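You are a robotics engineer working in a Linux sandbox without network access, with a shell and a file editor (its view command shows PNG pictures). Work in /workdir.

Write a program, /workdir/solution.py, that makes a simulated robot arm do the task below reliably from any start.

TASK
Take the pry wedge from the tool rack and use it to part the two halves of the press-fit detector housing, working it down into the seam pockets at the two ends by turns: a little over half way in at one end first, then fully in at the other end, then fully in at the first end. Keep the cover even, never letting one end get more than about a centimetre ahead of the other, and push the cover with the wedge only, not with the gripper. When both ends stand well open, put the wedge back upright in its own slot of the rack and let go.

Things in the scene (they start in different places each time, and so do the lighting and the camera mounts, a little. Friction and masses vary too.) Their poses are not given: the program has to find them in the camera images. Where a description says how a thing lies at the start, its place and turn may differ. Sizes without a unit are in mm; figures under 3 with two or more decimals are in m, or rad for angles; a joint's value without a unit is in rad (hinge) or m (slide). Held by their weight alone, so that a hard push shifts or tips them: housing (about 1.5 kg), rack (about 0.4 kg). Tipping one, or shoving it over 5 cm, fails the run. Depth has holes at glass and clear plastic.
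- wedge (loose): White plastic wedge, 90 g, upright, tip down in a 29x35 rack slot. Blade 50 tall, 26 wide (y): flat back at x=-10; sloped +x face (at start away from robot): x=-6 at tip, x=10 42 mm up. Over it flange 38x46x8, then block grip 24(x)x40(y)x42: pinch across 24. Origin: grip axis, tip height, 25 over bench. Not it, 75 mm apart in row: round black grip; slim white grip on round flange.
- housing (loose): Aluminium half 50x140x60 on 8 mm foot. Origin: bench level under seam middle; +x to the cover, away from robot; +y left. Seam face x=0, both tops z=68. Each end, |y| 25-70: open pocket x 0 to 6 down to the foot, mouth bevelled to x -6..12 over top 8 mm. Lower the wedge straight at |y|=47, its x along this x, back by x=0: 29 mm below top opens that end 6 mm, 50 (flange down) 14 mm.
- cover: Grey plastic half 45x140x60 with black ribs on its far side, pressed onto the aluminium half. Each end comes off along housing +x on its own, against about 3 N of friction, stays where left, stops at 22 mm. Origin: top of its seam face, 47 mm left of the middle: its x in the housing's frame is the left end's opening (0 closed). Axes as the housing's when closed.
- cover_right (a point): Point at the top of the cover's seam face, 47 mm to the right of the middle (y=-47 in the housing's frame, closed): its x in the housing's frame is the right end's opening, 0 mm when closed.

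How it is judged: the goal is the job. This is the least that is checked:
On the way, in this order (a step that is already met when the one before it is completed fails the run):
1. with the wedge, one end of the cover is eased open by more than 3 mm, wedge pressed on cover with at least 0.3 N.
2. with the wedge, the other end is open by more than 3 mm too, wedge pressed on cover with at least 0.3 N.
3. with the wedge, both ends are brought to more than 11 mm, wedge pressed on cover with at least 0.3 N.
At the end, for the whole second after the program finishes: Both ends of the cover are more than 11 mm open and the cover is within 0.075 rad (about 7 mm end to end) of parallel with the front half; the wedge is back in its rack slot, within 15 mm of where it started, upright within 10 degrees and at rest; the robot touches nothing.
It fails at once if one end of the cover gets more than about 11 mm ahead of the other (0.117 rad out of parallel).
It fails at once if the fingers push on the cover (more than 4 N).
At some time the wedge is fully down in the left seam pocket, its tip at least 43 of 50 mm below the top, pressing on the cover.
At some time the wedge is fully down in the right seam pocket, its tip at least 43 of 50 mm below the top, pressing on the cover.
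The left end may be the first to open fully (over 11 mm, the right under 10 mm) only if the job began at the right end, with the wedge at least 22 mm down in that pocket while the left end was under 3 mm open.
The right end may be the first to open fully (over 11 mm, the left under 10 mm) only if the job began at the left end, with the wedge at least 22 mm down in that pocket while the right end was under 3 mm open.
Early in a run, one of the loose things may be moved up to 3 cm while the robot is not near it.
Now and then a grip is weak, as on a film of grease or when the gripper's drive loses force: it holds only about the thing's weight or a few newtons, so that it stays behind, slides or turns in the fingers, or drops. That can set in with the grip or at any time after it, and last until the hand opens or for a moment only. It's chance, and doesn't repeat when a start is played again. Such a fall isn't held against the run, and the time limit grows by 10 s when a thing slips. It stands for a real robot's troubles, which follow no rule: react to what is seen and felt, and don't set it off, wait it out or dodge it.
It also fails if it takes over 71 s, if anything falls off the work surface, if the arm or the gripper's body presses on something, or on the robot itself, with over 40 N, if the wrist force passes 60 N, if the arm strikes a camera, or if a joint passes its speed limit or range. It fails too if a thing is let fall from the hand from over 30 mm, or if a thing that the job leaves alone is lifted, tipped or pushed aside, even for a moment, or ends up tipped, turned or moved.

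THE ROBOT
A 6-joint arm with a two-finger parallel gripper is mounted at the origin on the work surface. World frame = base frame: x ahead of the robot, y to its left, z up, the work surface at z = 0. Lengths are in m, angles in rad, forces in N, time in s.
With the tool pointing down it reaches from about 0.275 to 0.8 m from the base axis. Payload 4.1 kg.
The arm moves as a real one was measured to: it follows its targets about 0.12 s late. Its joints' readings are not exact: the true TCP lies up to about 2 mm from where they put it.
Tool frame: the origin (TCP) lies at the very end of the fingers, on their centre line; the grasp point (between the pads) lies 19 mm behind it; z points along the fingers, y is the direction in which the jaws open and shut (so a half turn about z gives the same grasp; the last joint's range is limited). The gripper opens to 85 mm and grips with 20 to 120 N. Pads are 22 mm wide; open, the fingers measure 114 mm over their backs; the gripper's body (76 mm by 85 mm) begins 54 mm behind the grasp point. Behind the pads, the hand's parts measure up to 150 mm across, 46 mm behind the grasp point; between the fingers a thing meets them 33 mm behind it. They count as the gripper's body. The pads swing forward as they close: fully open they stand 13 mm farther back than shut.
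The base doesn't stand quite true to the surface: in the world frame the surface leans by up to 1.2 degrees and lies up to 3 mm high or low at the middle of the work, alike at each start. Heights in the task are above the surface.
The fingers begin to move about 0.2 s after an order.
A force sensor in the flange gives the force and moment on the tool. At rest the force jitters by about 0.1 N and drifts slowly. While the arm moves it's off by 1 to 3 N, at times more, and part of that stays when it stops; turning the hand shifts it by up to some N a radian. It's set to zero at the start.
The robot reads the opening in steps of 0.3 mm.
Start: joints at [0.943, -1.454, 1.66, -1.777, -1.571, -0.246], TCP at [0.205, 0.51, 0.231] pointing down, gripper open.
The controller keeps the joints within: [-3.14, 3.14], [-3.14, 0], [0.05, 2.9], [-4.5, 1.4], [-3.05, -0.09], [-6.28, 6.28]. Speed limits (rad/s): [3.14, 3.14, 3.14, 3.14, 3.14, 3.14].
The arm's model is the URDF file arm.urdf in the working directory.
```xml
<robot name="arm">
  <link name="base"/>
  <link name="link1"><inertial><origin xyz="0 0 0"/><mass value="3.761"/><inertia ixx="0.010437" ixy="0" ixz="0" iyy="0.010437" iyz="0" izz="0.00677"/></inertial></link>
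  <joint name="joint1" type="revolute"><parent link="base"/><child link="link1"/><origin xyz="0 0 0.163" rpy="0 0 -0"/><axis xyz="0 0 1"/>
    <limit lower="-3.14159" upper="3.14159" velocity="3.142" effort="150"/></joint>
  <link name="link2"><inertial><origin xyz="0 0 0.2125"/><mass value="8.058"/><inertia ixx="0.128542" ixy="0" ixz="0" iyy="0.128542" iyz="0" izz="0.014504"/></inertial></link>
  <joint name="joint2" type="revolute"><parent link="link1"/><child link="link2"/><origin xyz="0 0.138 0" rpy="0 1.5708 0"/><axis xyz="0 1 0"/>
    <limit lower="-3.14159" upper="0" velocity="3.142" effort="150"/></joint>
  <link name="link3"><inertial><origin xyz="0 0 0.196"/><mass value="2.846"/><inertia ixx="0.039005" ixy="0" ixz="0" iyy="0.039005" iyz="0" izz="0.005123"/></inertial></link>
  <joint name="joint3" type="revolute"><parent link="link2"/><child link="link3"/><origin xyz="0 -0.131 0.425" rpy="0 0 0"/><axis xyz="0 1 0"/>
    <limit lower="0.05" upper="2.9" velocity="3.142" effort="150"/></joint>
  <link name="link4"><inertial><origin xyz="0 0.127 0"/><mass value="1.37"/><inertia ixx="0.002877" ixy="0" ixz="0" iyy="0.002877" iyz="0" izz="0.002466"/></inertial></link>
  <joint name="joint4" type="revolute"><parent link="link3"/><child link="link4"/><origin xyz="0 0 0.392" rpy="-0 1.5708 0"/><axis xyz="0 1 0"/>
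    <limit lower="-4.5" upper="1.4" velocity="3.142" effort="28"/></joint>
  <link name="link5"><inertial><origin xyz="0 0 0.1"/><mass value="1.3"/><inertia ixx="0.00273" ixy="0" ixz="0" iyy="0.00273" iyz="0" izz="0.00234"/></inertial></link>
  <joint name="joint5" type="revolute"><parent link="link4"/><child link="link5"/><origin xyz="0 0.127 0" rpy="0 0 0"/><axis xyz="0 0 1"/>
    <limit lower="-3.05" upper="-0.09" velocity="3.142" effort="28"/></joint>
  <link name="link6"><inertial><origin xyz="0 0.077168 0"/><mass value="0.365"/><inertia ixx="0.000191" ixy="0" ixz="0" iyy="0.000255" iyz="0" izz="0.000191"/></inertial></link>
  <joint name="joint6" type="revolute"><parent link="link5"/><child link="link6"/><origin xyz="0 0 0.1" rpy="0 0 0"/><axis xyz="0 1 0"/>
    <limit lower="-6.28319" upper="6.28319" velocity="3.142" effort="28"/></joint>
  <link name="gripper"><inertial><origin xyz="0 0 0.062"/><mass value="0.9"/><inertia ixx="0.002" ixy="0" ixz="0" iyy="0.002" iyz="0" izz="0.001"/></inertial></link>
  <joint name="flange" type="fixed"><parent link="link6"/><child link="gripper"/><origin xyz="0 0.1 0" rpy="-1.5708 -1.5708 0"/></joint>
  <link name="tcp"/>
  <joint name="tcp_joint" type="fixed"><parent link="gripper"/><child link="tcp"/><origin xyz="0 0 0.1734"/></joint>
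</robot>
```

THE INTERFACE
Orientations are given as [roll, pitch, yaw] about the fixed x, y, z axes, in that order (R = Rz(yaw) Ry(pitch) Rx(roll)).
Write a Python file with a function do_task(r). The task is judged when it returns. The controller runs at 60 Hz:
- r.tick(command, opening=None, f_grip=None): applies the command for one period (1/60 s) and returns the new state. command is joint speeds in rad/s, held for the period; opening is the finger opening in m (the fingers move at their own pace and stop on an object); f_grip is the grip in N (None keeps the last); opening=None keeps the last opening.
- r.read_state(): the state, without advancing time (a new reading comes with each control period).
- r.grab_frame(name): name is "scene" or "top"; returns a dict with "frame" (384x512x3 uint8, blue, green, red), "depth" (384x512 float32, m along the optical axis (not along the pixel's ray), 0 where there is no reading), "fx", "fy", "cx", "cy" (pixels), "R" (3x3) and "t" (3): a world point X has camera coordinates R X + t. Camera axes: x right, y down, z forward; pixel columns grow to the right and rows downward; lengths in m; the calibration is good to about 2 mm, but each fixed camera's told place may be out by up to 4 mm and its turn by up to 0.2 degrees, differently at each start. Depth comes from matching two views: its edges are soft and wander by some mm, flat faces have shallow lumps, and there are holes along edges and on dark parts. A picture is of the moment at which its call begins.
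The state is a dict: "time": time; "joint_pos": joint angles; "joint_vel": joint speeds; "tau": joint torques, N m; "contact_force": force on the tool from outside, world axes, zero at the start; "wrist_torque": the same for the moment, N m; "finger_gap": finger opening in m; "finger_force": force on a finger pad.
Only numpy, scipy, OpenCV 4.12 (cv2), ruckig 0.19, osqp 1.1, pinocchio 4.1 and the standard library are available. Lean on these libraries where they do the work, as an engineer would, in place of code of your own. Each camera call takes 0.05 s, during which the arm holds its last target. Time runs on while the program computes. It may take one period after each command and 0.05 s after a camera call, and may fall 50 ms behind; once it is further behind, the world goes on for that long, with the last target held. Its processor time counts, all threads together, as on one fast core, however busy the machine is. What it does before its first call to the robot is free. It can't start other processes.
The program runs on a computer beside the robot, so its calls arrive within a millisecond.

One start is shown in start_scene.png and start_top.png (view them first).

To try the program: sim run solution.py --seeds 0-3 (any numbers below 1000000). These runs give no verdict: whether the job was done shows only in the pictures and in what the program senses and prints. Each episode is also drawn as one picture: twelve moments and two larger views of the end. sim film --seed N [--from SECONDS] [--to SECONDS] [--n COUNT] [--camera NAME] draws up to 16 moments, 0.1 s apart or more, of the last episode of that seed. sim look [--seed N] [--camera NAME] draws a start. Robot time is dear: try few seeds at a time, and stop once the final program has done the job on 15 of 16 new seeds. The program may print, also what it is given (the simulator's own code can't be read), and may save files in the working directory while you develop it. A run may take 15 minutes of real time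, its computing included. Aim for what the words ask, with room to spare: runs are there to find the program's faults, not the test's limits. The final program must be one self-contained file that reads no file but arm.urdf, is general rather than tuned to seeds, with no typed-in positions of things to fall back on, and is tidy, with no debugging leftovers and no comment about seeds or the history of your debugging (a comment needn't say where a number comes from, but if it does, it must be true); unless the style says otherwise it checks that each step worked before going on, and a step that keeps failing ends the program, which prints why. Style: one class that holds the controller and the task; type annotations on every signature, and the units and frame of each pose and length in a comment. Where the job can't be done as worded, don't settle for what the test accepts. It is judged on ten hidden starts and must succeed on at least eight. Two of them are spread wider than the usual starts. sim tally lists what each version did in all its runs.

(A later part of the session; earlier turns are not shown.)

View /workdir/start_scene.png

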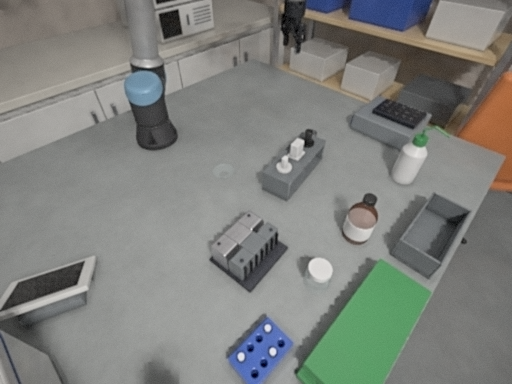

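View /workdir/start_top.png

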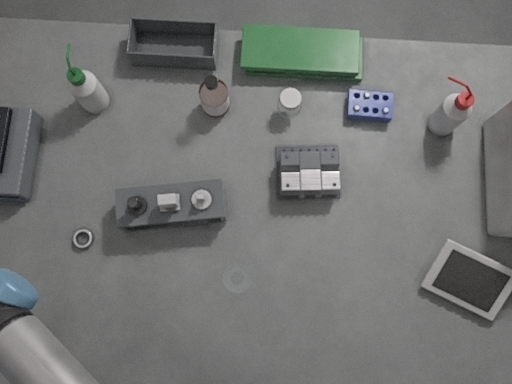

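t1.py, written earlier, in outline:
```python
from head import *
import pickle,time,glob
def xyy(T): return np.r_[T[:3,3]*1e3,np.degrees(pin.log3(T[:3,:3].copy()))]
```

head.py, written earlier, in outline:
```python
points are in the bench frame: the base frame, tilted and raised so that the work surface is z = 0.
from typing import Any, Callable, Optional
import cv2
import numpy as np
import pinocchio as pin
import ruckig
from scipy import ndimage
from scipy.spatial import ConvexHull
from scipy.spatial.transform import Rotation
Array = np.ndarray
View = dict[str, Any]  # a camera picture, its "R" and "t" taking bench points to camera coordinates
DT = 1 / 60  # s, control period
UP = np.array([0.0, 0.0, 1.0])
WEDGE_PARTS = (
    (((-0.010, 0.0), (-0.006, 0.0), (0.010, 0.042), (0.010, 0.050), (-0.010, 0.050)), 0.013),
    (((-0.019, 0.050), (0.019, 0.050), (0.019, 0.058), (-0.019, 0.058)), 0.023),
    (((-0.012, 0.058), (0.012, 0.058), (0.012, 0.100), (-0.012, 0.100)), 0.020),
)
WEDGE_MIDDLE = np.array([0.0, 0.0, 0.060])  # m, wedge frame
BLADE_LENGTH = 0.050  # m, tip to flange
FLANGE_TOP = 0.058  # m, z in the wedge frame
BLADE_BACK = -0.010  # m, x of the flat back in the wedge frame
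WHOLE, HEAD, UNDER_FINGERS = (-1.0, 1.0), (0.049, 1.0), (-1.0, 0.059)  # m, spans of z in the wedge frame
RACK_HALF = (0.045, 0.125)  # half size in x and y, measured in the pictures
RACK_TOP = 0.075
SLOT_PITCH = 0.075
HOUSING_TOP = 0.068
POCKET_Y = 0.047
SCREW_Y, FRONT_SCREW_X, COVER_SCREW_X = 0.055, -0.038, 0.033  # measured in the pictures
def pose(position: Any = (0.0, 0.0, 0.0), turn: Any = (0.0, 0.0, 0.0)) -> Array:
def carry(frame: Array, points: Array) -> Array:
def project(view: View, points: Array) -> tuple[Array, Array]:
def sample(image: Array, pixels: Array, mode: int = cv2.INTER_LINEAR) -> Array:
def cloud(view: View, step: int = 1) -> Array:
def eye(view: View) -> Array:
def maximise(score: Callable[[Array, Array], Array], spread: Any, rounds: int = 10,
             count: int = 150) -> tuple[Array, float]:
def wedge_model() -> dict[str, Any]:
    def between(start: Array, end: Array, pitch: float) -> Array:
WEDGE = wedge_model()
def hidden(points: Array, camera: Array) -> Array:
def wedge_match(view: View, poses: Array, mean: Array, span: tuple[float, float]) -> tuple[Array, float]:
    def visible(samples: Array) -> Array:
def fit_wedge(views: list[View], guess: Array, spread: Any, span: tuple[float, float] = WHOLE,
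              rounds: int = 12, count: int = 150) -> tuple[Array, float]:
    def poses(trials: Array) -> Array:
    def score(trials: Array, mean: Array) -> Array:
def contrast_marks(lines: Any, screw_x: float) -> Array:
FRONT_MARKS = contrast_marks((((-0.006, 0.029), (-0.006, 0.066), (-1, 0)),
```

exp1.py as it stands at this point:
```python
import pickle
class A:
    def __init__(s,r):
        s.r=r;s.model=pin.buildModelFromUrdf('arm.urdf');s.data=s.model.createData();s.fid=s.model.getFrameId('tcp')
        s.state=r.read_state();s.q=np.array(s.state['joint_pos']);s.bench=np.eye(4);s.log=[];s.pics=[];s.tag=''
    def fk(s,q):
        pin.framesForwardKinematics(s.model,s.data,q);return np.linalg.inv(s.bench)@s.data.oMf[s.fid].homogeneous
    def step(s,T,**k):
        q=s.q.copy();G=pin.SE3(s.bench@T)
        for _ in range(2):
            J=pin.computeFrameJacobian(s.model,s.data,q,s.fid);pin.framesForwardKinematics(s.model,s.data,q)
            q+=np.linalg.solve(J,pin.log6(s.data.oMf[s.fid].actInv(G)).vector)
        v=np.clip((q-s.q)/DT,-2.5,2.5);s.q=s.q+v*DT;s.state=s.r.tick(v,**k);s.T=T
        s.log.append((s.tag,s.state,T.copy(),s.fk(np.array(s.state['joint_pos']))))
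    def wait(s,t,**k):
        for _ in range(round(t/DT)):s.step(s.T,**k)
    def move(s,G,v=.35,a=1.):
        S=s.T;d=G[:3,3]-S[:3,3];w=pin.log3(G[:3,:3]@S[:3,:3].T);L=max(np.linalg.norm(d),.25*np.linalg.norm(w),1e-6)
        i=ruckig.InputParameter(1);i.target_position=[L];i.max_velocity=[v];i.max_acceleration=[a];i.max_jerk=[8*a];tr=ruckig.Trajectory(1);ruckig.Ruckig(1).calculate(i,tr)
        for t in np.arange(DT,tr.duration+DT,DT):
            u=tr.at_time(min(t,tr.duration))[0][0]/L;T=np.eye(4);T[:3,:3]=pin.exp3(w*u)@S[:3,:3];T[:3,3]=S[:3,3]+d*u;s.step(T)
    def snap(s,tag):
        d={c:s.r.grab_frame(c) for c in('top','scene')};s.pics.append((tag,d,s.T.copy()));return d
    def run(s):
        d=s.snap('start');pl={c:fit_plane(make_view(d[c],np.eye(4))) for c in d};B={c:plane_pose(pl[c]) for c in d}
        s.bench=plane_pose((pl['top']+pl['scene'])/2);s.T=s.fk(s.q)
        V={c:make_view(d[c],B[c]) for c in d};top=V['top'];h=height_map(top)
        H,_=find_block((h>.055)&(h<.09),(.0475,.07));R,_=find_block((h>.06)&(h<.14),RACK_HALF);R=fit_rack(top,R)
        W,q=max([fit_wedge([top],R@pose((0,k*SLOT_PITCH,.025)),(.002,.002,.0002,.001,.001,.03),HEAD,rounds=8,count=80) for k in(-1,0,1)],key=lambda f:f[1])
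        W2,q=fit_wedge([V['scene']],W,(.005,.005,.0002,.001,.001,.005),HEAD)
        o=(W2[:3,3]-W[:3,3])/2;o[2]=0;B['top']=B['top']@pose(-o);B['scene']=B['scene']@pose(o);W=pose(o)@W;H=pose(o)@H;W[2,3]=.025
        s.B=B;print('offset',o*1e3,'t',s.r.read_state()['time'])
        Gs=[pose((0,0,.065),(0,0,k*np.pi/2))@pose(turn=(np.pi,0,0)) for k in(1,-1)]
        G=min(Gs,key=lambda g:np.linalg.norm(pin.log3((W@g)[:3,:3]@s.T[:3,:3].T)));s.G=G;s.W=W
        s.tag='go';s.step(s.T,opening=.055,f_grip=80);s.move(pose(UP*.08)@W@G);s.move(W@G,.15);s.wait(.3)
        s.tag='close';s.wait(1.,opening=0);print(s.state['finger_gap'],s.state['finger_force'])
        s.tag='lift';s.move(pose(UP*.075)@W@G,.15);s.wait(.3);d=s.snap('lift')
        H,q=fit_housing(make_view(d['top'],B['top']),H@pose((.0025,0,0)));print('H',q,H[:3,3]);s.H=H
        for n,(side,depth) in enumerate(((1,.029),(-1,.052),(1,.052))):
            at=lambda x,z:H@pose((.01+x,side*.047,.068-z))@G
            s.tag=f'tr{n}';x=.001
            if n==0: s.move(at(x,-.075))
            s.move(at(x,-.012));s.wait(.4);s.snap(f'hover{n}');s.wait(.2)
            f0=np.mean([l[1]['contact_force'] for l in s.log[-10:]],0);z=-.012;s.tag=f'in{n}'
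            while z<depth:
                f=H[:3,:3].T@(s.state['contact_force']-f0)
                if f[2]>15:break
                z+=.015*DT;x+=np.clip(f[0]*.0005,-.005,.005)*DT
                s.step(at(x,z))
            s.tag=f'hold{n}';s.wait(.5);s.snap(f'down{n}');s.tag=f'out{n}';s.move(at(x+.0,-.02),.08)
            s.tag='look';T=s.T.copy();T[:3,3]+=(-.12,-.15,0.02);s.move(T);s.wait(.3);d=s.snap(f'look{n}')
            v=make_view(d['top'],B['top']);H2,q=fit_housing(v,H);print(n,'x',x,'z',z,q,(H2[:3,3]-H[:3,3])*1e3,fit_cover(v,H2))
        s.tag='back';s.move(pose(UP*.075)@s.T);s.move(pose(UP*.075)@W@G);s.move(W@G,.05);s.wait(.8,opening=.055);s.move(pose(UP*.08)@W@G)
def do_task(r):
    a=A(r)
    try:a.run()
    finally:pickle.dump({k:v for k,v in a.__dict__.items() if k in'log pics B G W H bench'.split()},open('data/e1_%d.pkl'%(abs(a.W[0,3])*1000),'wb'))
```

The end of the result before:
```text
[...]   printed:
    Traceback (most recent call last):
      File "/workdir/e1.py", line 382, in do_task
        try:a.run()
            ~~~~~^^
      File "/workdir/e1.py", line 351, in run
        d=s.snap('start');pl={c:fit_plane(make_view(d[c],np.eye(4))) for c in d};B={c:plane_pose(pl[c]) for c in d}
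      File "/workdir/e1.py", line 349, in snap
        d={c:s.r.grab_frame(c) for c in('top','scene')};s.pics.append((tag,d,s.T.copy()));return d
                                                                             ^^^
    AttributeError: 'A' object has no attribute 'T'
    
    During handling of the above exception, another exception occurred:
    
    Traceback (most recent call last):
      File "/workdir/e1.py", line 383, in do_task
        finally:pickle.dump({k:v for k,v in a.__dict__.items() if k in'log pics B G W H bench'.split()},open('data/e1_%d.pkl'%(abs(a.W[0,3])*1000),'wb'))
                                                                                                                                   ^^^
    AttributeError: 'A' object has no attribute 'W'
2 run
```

```bash
cd /workdir; sed -i "s/s.pics=\[\];s.tag=''/s.pics=[];s.tag='';s.T=s.fk(s.q)/" exp1.py; cat head.py exp1.py > e1.py; sim run e1.py --seeds 0-1; ls data pics
```

```text
seed 0: ran (35.74 s, 0.29 s of it while the program computed)
  peaks (forces smoothed over 0.04 s; joint_speed as a share of its limit): {'wrist_N': 23.32, 'joint_speed': 0.26}
  printed:
    offset [-2.13069835 -1.86104664  0.        ] t 0.3417
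    0.022869 79.51732277870178
    H 0.16701719164848328 [0.52960407 0.08107671 0.        ]
    0 x -0.0002791540337549234 z 0.029000000000000033 0.22612203657627106 [ -2.03329698 -12.69022437   0.        ] (array([ 0.00615785, -0.00179623]), 0.3109997510910034)
    1 x 0.0007327401631161403 z 0.0037500000000000103 0.1883872151374817 [1.08392303 0.11639916 0.        ] (array([0.00591414, 0.00050359]), 0.25191938877105713)
    2 x 0.0008554618029671291 z 0.05200000000000005 0.16257677972316742 [ 1.2299516  -3.85688327  0.        ] (array([0.01252051, 0.00474259]), 0.24764403700828552)
seed 1: ran (32.93 s, 0.32 s of it while the program computed)
  peaks (forces smoothed over 0.04 s; joint_speed as a share of its limit): {'wrist_N': 34.82, 'joint_speed': 0.48}
  printed:
    offset [ 2.21787501 -2.62106233  0.        ] t 0.35
    0.023166 78.17902207374573
    H 0.31667912006378174 [ 0.47356297 -0.11664041  0.        ]
    0 x 0.0011076964992854227 z 0.0012500000000000087 0.5700514316558838 [ 7.70849857 -2.83365266  0.        ] (array([-0.00027367,  0.00011296]), 0.401668906211853)
    1 x 0.0019356914360372374 z 0.05125000000000005 0.5974242091178894 [ 8.05534478 -2.84336223  0.        ] (array([-9.27129888e-05,  1.60871403e-02]), 0.4131077826023102)
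    2 x 0.001161818252460598 z 0.0012500000000000087 0.5951635241508484 [ 8.06578739 -2.86515085  0.        ] (array([-8.62264706e-05,  1.61612428e-02]), 0.4107406437397003)
seed 0 drawn, picture: /workdir/pics/film_10_0.png
seed 1 drawn, picture: /workdir/pics/film_10_1.png
2 run
data:
e1_446.pkl
e1_668.pkl
s0.pkl
s1.pkl
s2.pkl
s3.pkl
s4.pkl
s5.pkl

pics:
film_10_0.png
film_10_1.png
look_1.png
```

```bash
cd /workdir; cat > t2.py <<'E'
from t1 import *
import sys
def plot(series,W=1700,H=260):
    out=[]
    for name,t,Y in series:
        im=np.full((H,W,3),255,np.uint8);lo,hi=np.min(Y),np.max(Y);
        if name.startswith('F'):lo,hi=max(lo,-10),min(hi,12)
        st=10**np.floor(np.log10((hi-lo)/1.5+1e-9));st=st if (hi-lo)/st<9 else st*2
        py=lambda y:(H-10-(y-lo)/(hi-lo+1e-9)*(H-20))
        for g in np.arange(np.ceil(lo/st)*st,hi,st):
            cv2.line(im,(0,int(py(g))),(W,int(py(g))),(220,220,220));cv2.putText(im,'%.3g'%g,(0,int(py(g))),0,.4,(0,0,0))
        px=lambda x:(x-t[0])/(t[-1]-t[0])*(W-1)
        for g in np.arange(np.ceil(t[0]),t[-1],1):cv2.line(im,(int(px(g)),0),(int(px(g)),H),(230,230,230));cv2.putText(im,'%d'%g,(int(px(g)),H-2),0,.4,(0,0,0))
        for y,c in zip(Y.T,((0,0,255),(0,160,0),(255,0,0))):cv2.polylines(im,[np.c_[px(t),np.clip(py(y),-5,H+5)].astype(np.int32)],False,c)
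        cv2.putText(im,name,(60,15),0,.5,(0,0,0));out.append(im)
    return np.vstack(out)
if __name__=='__main__':
  ims=[];pics=[]
  for n in(668,446):
    d=pickle.load(open(f'data/e1_{n}.pkl','rb'));L=d['log'];Hi=np.linalg.inv(d['H'])
    t=np.array([l[1]['time'] for l in L]);F=np.array([l[1]['contact_force'] for l in L])@d['H'][:3,:3]
    P=np.array([(Hi@l[3]@np.linalg.inv(d['G']))[:3,3] for l in L])*1e3;E=np.array([l[3][:3,3]-l[2][:3,3] for l in L])*1e3
    ims.append(plot([('F',t,F),('z',t,P[:,2:]),('err',t,np.clip(E,-3,3))],H=220))
    pics.append(np.hstack([p[1]['top']['frame'] for p in d['pics'] if p[0] in('lift','look0','look1','hover0')]))
    print([(round(a[1]['time'],1),a[0]) for a,b in zip(L[1:],L) if a[0]!=b[0]])
  cv2.imwrite('P.png',np.vstack(ims));cv2.imwrite('H.png',np.vstack(pics))
E
python3 t2.py
```

View /workdir/P.png

View /workdir/H.png

View /workdir/pics/film_10_0.png

```text
[(4.3, 'close'), (5.3, 'lift'), (6.5, 'tr0'), (9.1, 'in0'), (11.9, 'hold0'), (12.5, 'out0'), (13.3, 'look'), (14.7, 'tr1'), (16.3, 'in1'), (17.3, 'hold1'), (17.9, 'out1'), (18.4, 'look'), (19.8, 'tr2'), (21.8, 'in2'), (26.1, 'hold2'), (26.7, 'out2'), (27.8, 'look'), (29.2, 'back')]
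[(2.9, 'close'), (3.9, 'lift'), (5.1, 'tr0'), (8.0, 'in0'), (8.9, 'hold0'), (9.5, 'out0'), (9.9, 'look'), (11.4, 'tr1'), (13.1, 'in1'), (17.3, 'hold1'), (17.9, 'out1'), (19.0, 'look'), (20.4, 'tr2'), (22.3, 'in2'), (23.2, 'hold2'), (23.8, 'out2'), (24.3, 'look'), (25.7, 'back')]
```

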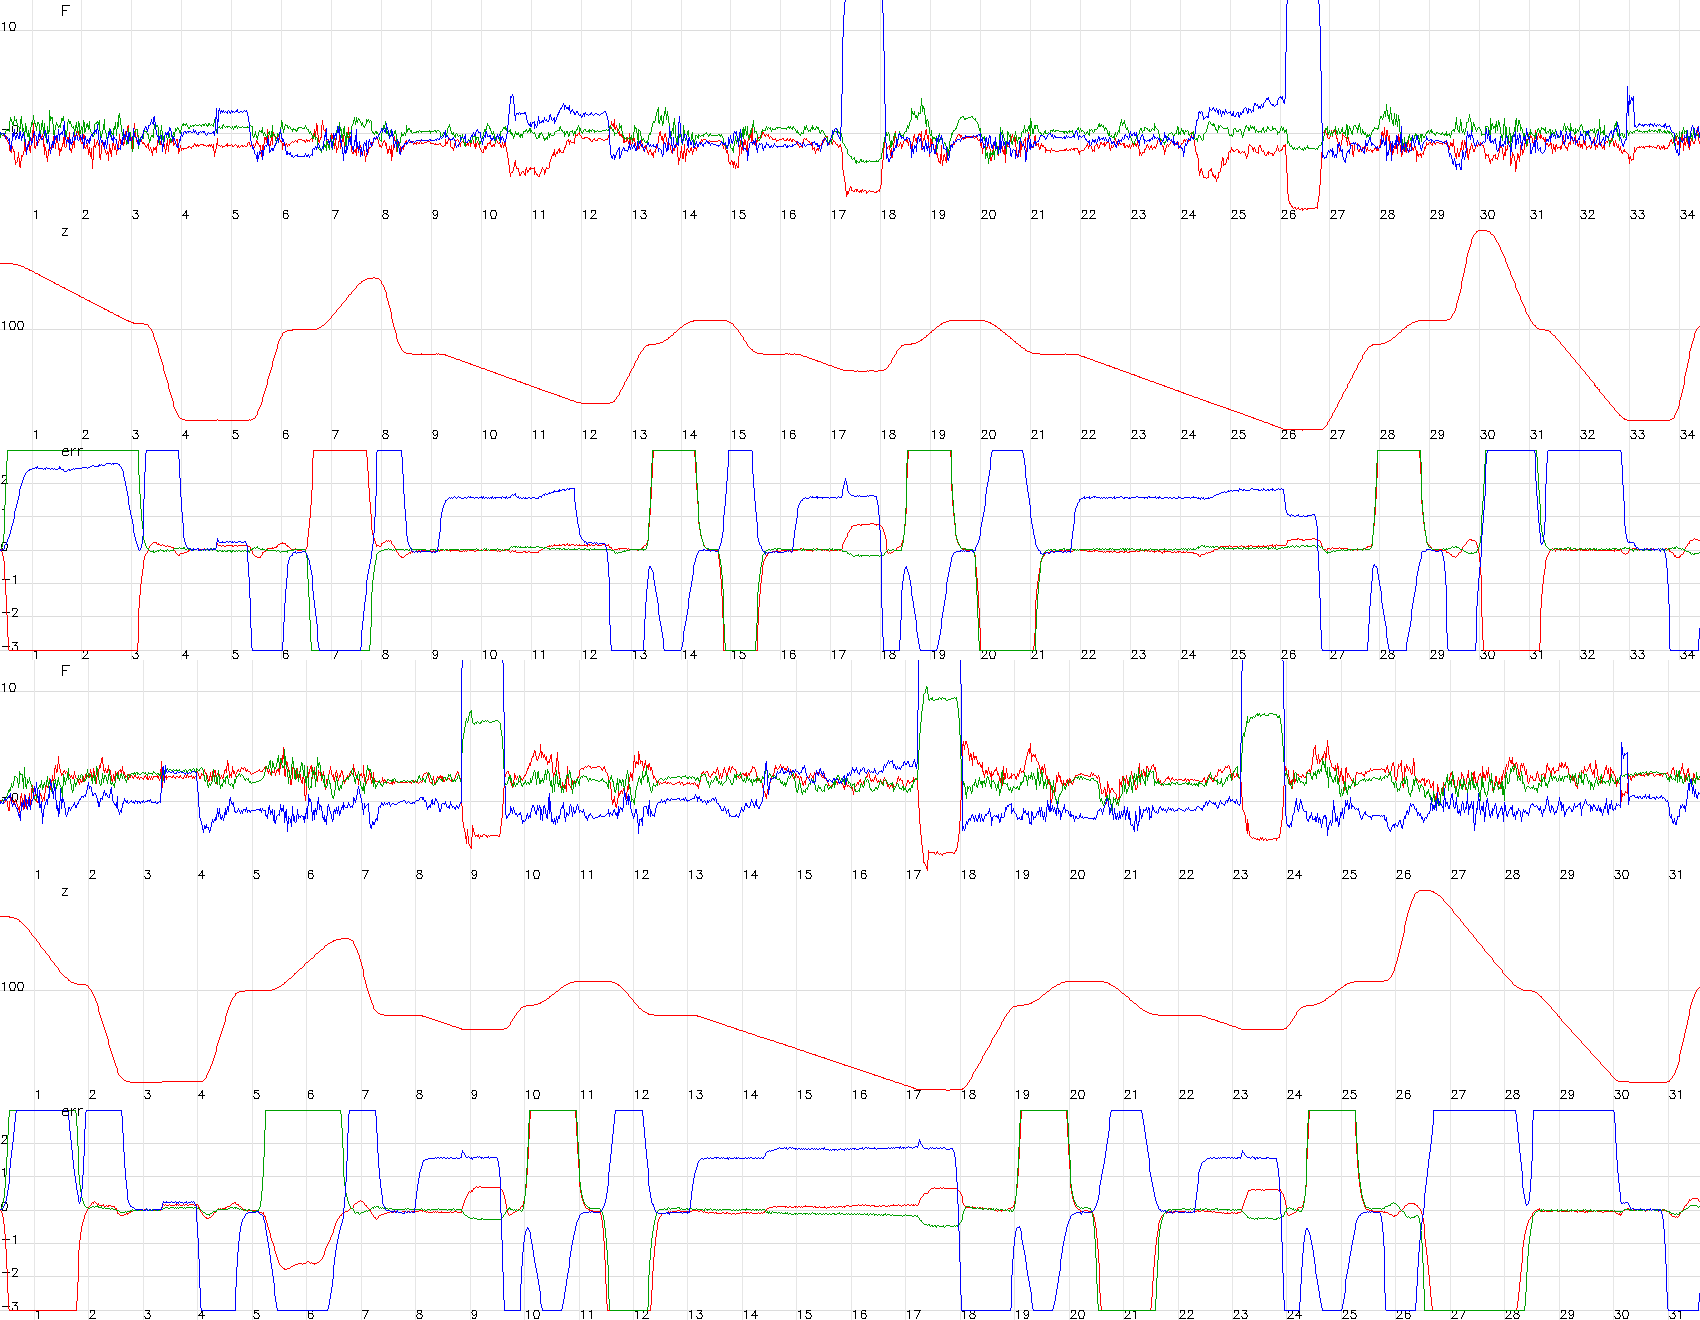

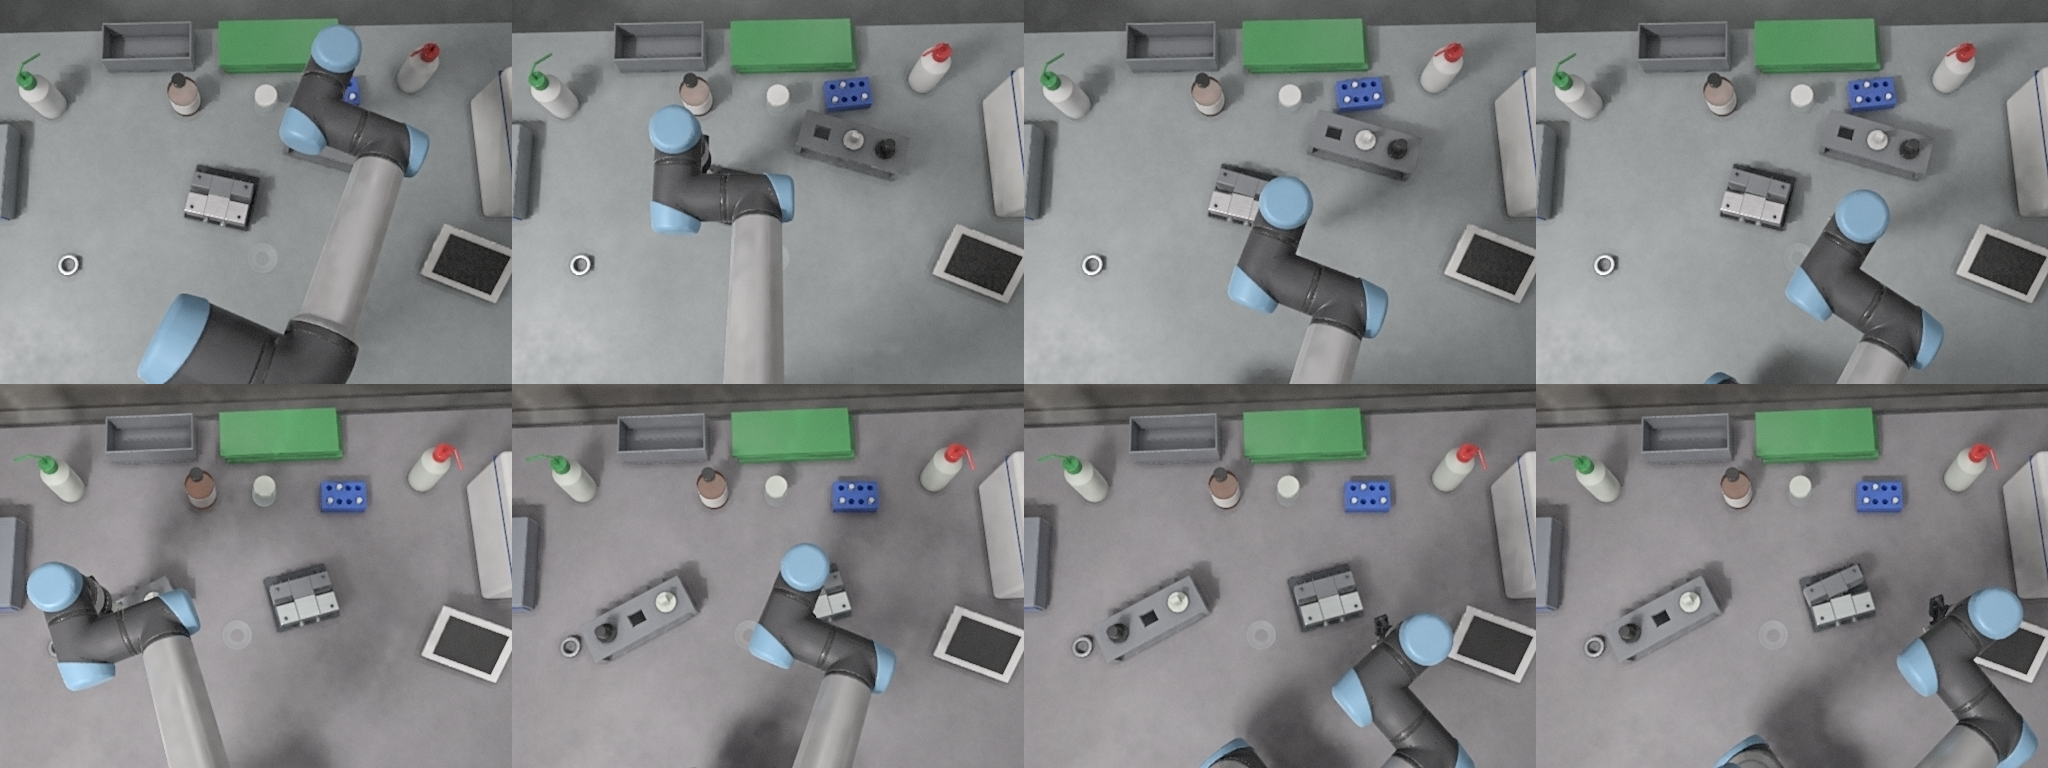

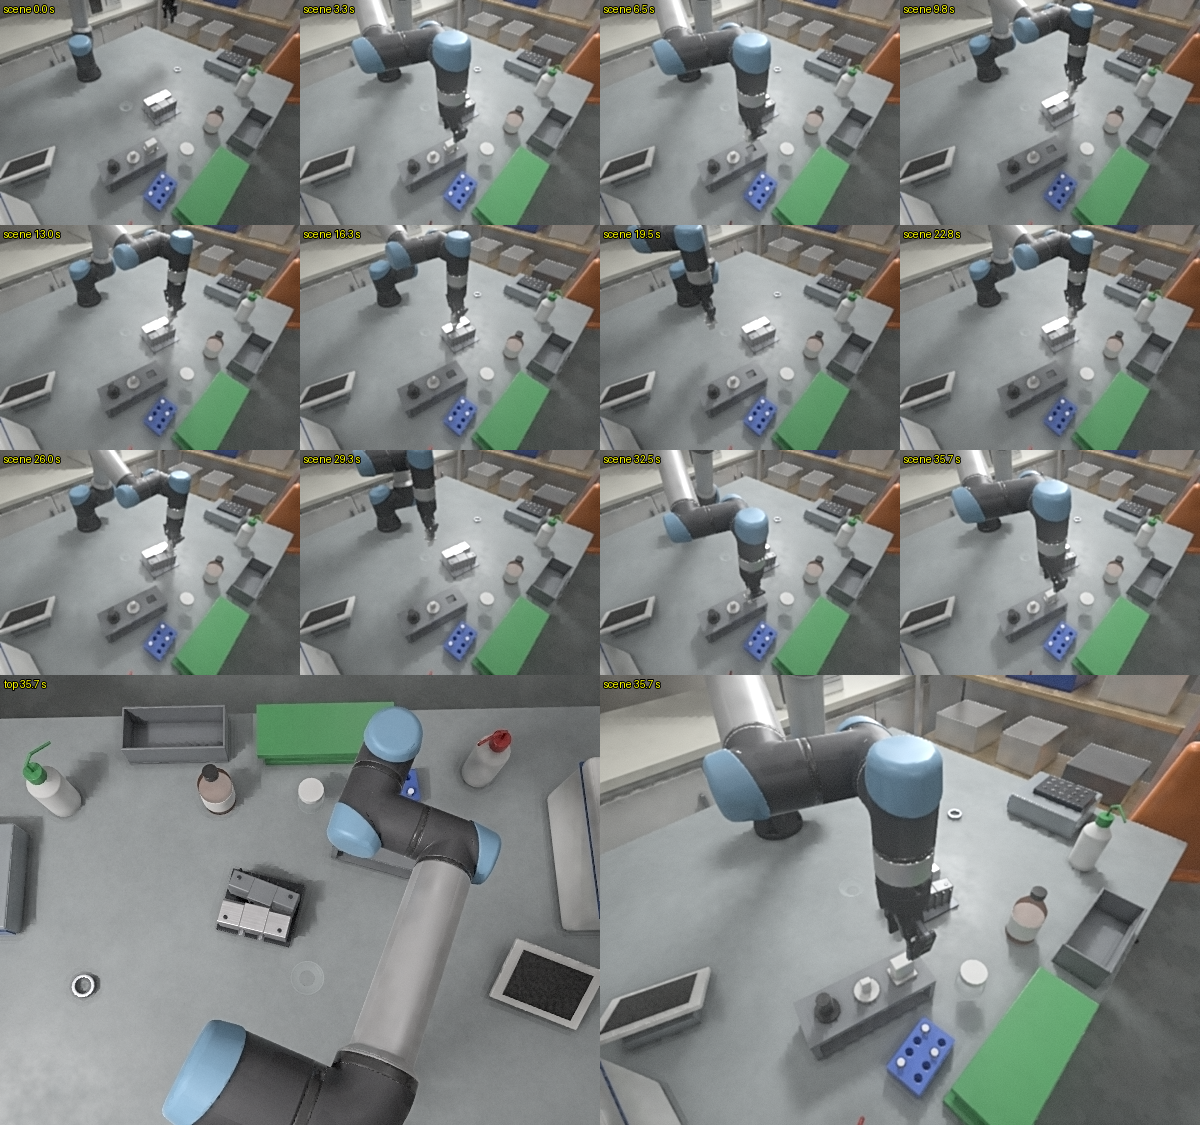

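```bash
cd /workdir; cat > t3.py <<'E'
from t1 import *
rows=[]
for n in(668,446):
    d=pickle.load(open(f'data/e1_{n}.pkl','rb'));ims=[]
    for tag,p,T in d['pics']:
        if tag[:4] not in('lift','hove','look'):continue
        v=make_view(p['scene'],d['B']['scene']);W=T@np.linalg.inv(d['G'])
        t=time.process_time();W2,q=fit_wedge([v],W,(.002,.003,.005,.05,.01,.01),UNDER_FINGERS);t=time.process_time()-t
        W3,q3=fit_wedge([v],W@pose(turn=(0,0,np.pi)),(.002,.003,.005,.05,.01,.01),UNDER_FINGERS)
        print(tag,xyy(np.linalg.inv(W)@W2),round(q,2),'flipped',round(q3,2),round(t,3));ims.append(np.vstack([draw(p['scene'],v,W2,S=260),draw(p['scene'],v,W2@pose((0,0,0)),S=260)*0+cv2.warpAffine(p['scene']['frame'],np.c_[np.eye(2)*5.2,130-5.2*project(v,carry(W2,WEDGE_MIDDLE))[0]],(260,260),flags=2)]))
    rows.append(np.hstack(ims))
    L=d['log'];print([round(l[1]['finger_force']) for l in L[::30]]);print([round(l[1]['finger_gap']*1e3,1) for l in L[::30]])
    print([(round(l[1]['finger_gap']*1e3),round(l[1]['finger_force'])) for l in L if l[0]=='close'][::3])
cv2.imwrite('W.png',np.vstack(rows))
E
OMP_NUM_THREADS=1 python3 t3.py
```

View /workdir/W.png

```text
lift [ 0.8 17.8 14.9 14.4 -0.5  1.1] 0.38 flipped 0.32 0.012
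hover0 [ 0.7  3.2  0.5  2.2  0.6 -0.6] 0.47 flipped 0.41 0.018
look0 [1.4 1.5 0.5 2.2 0.8 0.6] 0.44 flipped 0.37 0.018
hover1 [ 0.9  1.5  0.8  2.5  1.  -0.8] 0.54 flipped 0.44 0.017
look1 [ 1.4 -0.6  1.4 -1.3 -1.  -1.2] 0.39 flipped 0.36 0.017
hover2 [ 0.9  3.1 -0.2  0.9  0.3 -0. ] 0.47 flipped 0.4 0.016
look2 [ 2.1  0.4  1.7  0.7  0.  -1.2] 0.42 flipped 0.38 0.017
[0, 0, 0, 0, 0, 0, 0, 0, 0, 80, 79, 79, 79, 79, 79, 79, 79, 79, 79, 79, 79, 79, 80, 80, 79, 79, 79, 79, 79, 79, 79, 79, 79, 82, 82, 79, 79, 79, 79, 79, 79, 79, 79, 79, 79, 79, 79, 79, 80, 80, 81, 81, 79, 79, 79, 79, 79, 79, 79, 79, 79, 79, 79, 79, 0, 0, 0]
[85.5, 54.9, 54.9, 54.9, 54.9, 54.9, 54.9, 54.9, 54.9, 22.9, 22.9, 22.9, 22.9, 22.9, 22.9, 22.9, 22.9, 22.9, 22.9, 22.9, 22.9, 22.9, 22.9, 22.9, 22.9, 22.9, 22.9, 22.9, 22.9, 22.9, 22.9, 22.9, 22.9, 22.9, 22.9, 22.9, 22.9, 22.9, 22.9, 22.9, 22.9, 22.9, 22.9, 22.9, 22.9, 22.9, 22.9, 22.9, 22.9, 22.9, 22.9, 22.9, 22.9, 22.9, 22.9, 22.9, 22.9, 22.9, 22.9, 22.9, 22.9, 22.9, 22.9, 22.9, 54.9, 54.9, 54.9]
[(55, 0), (55, 0), (55, 0), (55, 0), (53, 0), (47, 0), (39, 0), (32, 0), (24, 0), (23, 79), (23, 80), (23, 80), (23, 80), (23, 80), (23, 80), (23, 80), (23, 80), (23, 80), (23, 80), (23, 80)]
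lift [-1.2  5.4  4.4  4.3 -1.5 -0.6] 0.47 flipped 0.45 0.015
hover0 [-1.5  0.6  0.7  4.4  0.7 -0.1] 0.53 flipped 0.44 0.016
look0 [-1.1 -7.1  2.1 -5.4 -0.1  0.5] 0.45 flipped 0.37 0.017
hover1 [-1.9 -1.   1.4  4.8 -0.2  1.5] 0.59 flipped 0.53 0.015
look1 [-2.1 -2.2 -0.2  2.7 -0.4  0.6] 0.45 flipped 0.35 0.017
hover2 [-0.7 -1.2  3.3 -0.9  0.4  1.8] 0.53 flipped 0.44 0.016
look2 [-1.9 -6.6  1.3 -5.4 -0.1  0.2] 0.45 flipped 0.37 0.016
[0, 0, 0, 0, 0, 0, 78, 78, 78, 78, 78, 78, 78, 78, 78, 78, 78, 81, 78, 78, 78, 78, 78, 78, 78, 78, 78, 78, 78, 78, 78, 78, 78, 82, 82, 78, 78, 78, 78, 78, 78, 78, 78, 78, 79, 82, 78, 78, 78, 78, 78, 78, 78, 78, 78, 78, 78, 78, 0, 0, 0]
[85.5, 54.9, 54.9, 54.9, 54.9, 54.9, 23.2, 23.2, 23.2, 23.2, 23.2, 23.2, 23.2, 23.2, 23.2, 23.2, 23.2, 23.2, 23.2, 23.2, 23.2, 23.2, 23.2, 23.2, 23.2, 23.2, 23.2, 23.2, 23.2, 23.2, 23.2, 23.2, 23.2, 23.2, 23.2, 23.2, 23.2, 23.2, 23.2, 23.2, 23.2, 23.2, 23.2, 23.2, 23.2, 23.2, 23.2, 23.2, 23.2, 23.2, 23.2, 23.2, 23.2, 23.2, 23.2, 23.2, 23.2, 23.2, 38.9, 54.9, 54.9]
[(55, 0), (55, 0), (55, 0), (55, 0), (53, 0), (47, 0), (39, 0), (32, 0), (24, 4), (23, 78), (23, 78), (23, 78), (23, 78), (23, 78), (23, 78), (23, 78), (23, 78), (23, 78), (23, 78), (23, 78)]
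```

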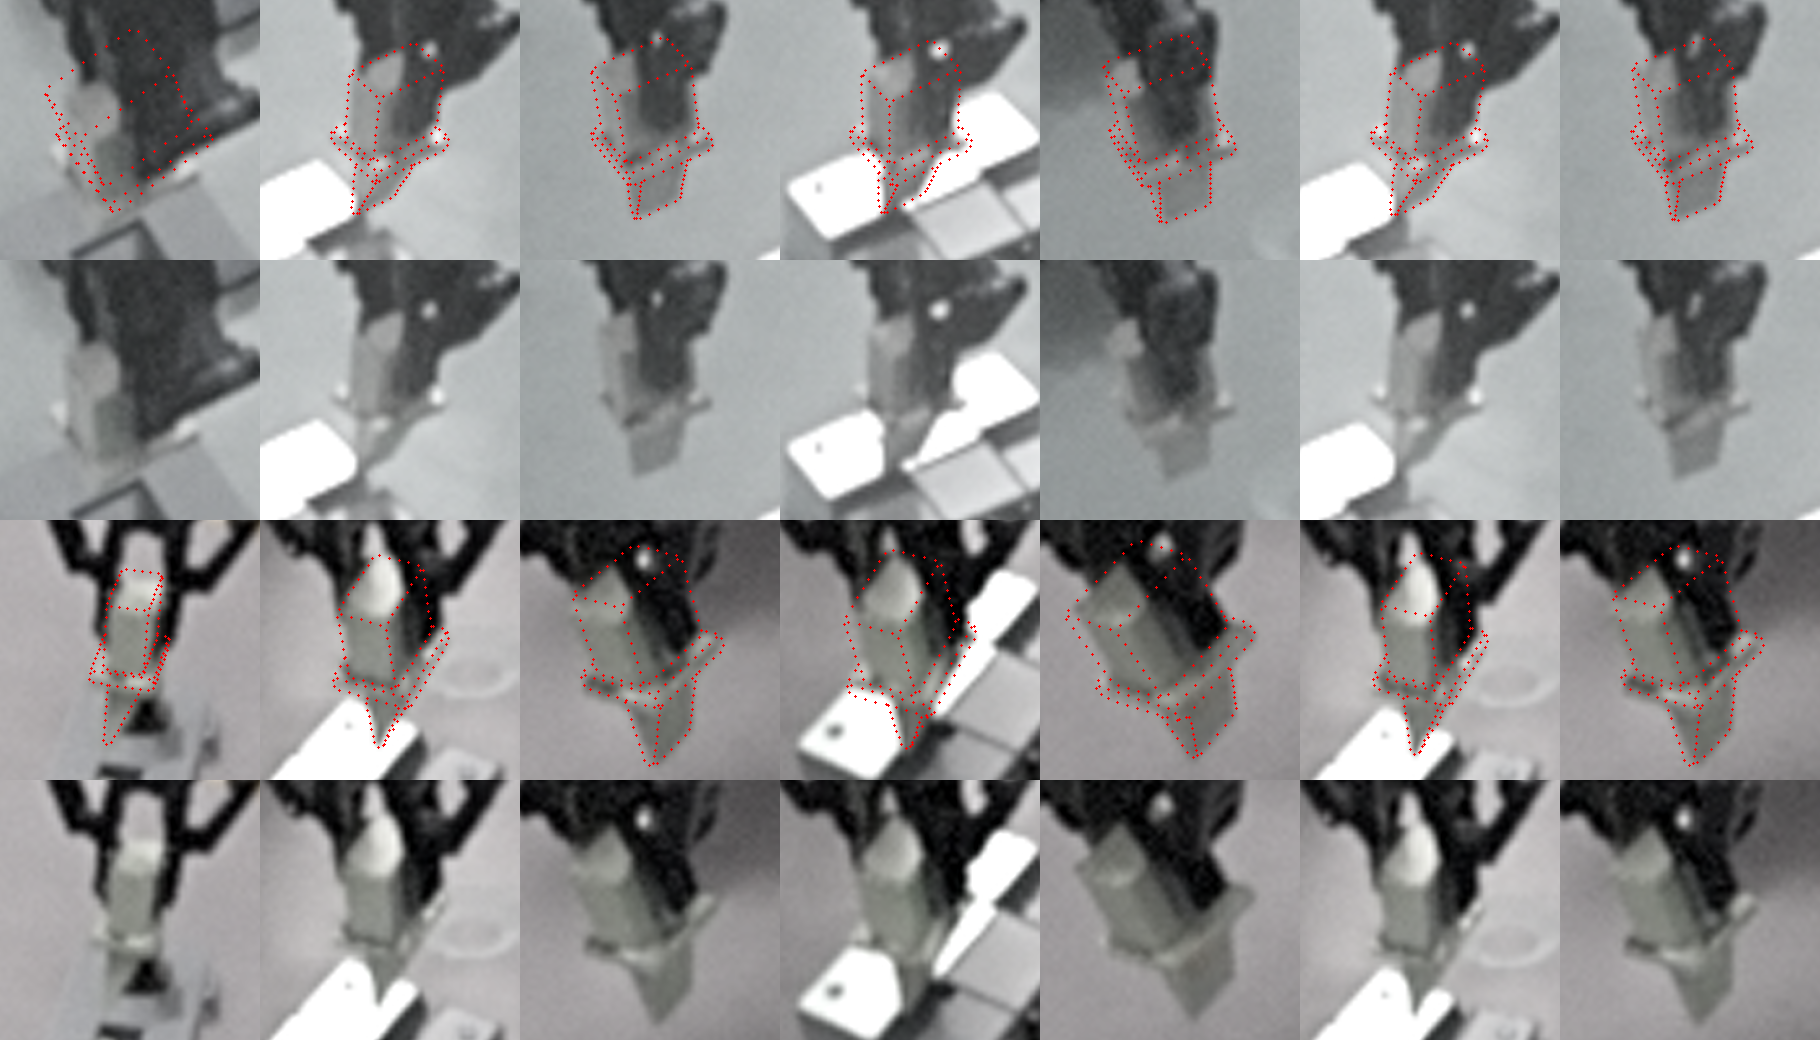

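```bash
cd /workdir; cat > t4.py <<'E'
from t1 import *
import head
from scipy.spatial.transform import Rotation
def variant(kind,sat,dw,ds,far):
  def wedge_match(view,poses,mean,span):
    camera = carry(np.linalg.inv(mean), eye(view))
    turns, places = poses[:, :3, :3].transpose(0, 2, 1), poses[:, None, :3, 3]
    def visible(samples):
        samples = samples[(samples[:, 2] > span[0]) & (samples[:, 2] < span[1])]
        samples = samples[~hidden(samples[:, :3], camera)]
        if len(samples) == 0: return samples
        pixels, depth = project(view, carry(mean, samples[None, :, :3]))
        seen = sample(view["depth"], pixels, cv2.INTER_NEAREST)
        return samples[((seen == 0) | (seen > depth - 0.018))[0]]
    edges, faces = visible(WEDGE["edges"]), visible(WEDGE["faces"])
    if min(len(edges), len(faces)) < 5: return np.zeros(len(poses)), 0.0
    along = (project(view, carry(mean, edges[:, :3] + 1e-3 * edges[:, 3:]))[0]- project(view, carry(mean, edges[:, :3]))[0])
    length = np.linalg.norm(along, axis=1);along=along/length[:,None]
    normal = along[:, ::-1] * (1, -1)
    pixels = project(view, edges[:, :3] @ turns + places)[0]
    g=lambda d:np.abs(sample(view["grey"], pixels + d) - sample(view["grey"], pixels - d))
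    step=g(.8*normal)
    if kind==0:e=step/(step+sat)
    elif kind==1:e=step/(step+sat+2*g(.8*along))
    elif kind==2:
        e=step/(sat+.5*step+2*g(.8*along)+.5*np.abs(sample(view["grey"], pixels + 2.4*normal) - sample(view["grey"], pixels +.8*normal))+.5*np.abs(sample(view["grey"], pixels - 2.4*normal) - sample(view["grey"], pixels -.8*normal)))*.7
    edge_weight = length / length.max()
    rays = camera - faces[:, :3]
    facing = dw*np.abs((rays * faces[:, 3:]).sum(1)) / np.linalg.norm(rays, axis=1)
    pixels, depth = project(view, faces[:, :3] @ turns + places)
    seen = sample(view["depth"], pixels, cv2.INTER_NEAREST)
    err=seen-depth
    agreement = np.where(seen > 0, 1 / (1 + (err / np.where(err>0,ds*far,ds)) ** 2), 0.3)
    return e @ edge_weight + agreement @ facing, float(edge_weight.sum() + facing.sum())
  return wedge_match
cases=[]
for n in(668,446):
    d=pickle.load(open(f'data/e1_{n}.pkl','rb'))
    for tag,p,T in d['pics']:
        if tag[:4] in('lift','hove','look'):cases.append((n,tag,make_view(p['scene'],d['B']['scene']),T@np.linalg.inv(d['G'])))
for span in(UNDER_FINGERS,WHOLE):
 for a in[(0,25,1,.008,1),(0,10,1,.008,1),(1,10,1,.008,1),(2,8,1,.008,1),(2,8,1,.008,2),(2,8,.5,.008,2),(1,10,.5,.008,2),(1,10,2,.006,2)]:
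    head.wedge_match=variant(*a);E=[]
    for n,tag,v,W in cases:
        for off in(pose(),pose((0,0,.012)),pose((0,0,.084))@pose(turn=(.15,0,0))@pose((0,0,-.08))):
            W2,q=fit_wedge([v],W@off,(.001,.004,.008,.1,.005,.005),span);E.append(xyy(np.linalg.inv(W)@W2)[:4])
    E=np.array(E);print(span,a,'med',np.median(abs(E),0),'p90',np.percentile(abs(E),90,axis=0),'max',abs(E).max(0))
E
OMP_NUM_THREADS=1 python3 t4.py
```

```text
(-1.0, 0.059) (0, 25, 1, 0.008, 1) med [1.3 2.8 1.1 2.6] p90 [1.9 6.9 7.  5.5] max [ 2.1 22.5 18.8 23.6]
(-1.0, 0.059) (0, 10, 1, 0.008, 1) med [1.3 2.7 1.3 2.8] p90 [2.  7.8 8.2 9.4] max [ 2.2 20.4 18.2 24.9]
(-1.0, 0.059) (1, 10, 1, 0.008, 1) med [1.4 3.  1.1 3.4] p90 [2.2 6.9 6.7 5.7] max [ 2.4 18.9 24.9 16.5]
(-1.0, 0.059) (2, 8, 1, 0.008, 1) med [1.2 2.3 1.1 3.2] p90 [2.2 5.3 2.1 5.7] max [2.7 6.9 2.5 6.4]
(-1.0, 0.059) (2, 8, 1, 0.008, 2) med [1.4 3.1 1.8 3. ] p90 [2.5 5.3 3.5 5.8] max [ 3.1 10.7  4.5 11. ]
(-1.0, 0.059) (2, 8, 0.5, 0.008, 2) med [1.5 3.1 1.8 2.6] p90 [2.6 5.3 3.4 5.3] max [ 3.4  5.9  4.2 11.2]
(-1.0, 0.059) (1, 10, 0.5, 0.008, 2) med [1.4 3.1 1.6 3.1] p90 [ 2.2  7.5 10.6  6.2] max [ 3.3 25.5 23.9 14.9]
(-1.0, 0.059) (1, 10, 2, 0.006, 2) med [1.6 2.7 1.5 3.1] p90 [2.7 5.8 3.2 5.2] max [ 3.1 11.2  4.2 10.8]
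(-1.0, 1.0) (0, 25, 1, 0.008, 1) med [1.6 2.2 0.7 1.2] p90 [2.1 4.6 2.  3.8] max [2.5 7.5 3.2 4.7]
(-1.0, 1.0) (0, 10, 1, 0.008, 1) med [1.6 2.2 0.6 1.4] p90 [2.2 5.  1.5 4.1] max [2.5 7.5 3.2 4.8]
(-1.0, 1.0) (1, 10, 1, 0.008, 1) med [1.4 2.5 0.6 1.6] p90 [2.3 3.7 1.4 3.2] max [2.8 4.4 2.7 3.7]
(-1.0, 1.0) (2, 8, 1, 0.008, 1) med [1.4 2.1 0.7 1.5] p90 [2.3 4.3 2.2 2.4] max [2.7 4.8 2.5 3.6]
(-1.0, 1.0) (2, 8, 1, 0.008, 2) med [1.6 1.3 1.6 1.3] p90 [2.5 5.6 3.8 2.5] max [3.7 5.9 4.6 3.4]
(-1.0, 1.0) (2, 8, 0.5, 0.008, 2) med [1.8 0.9 1.6 1.1] p90 [2.4 5.8 3.5 3.7] max [3.6 7.9 4.4 4. ]
(-1.0, 1.0) (1, 10, 0.5, 0.008, 2) med [1.8 1.  0.8 1.1] p90 [2.6 5.8 4.2 3.8] max [2.9 8.9 5.3 4.6]
(-1.0, 1.0) (1, 10, 2, 0.006, 2) med [1.6 2.3 1.1 1.4] p90 [2.7 4.2 2.6 3.6] max [3.8 7.4 4.8 6.8]
```

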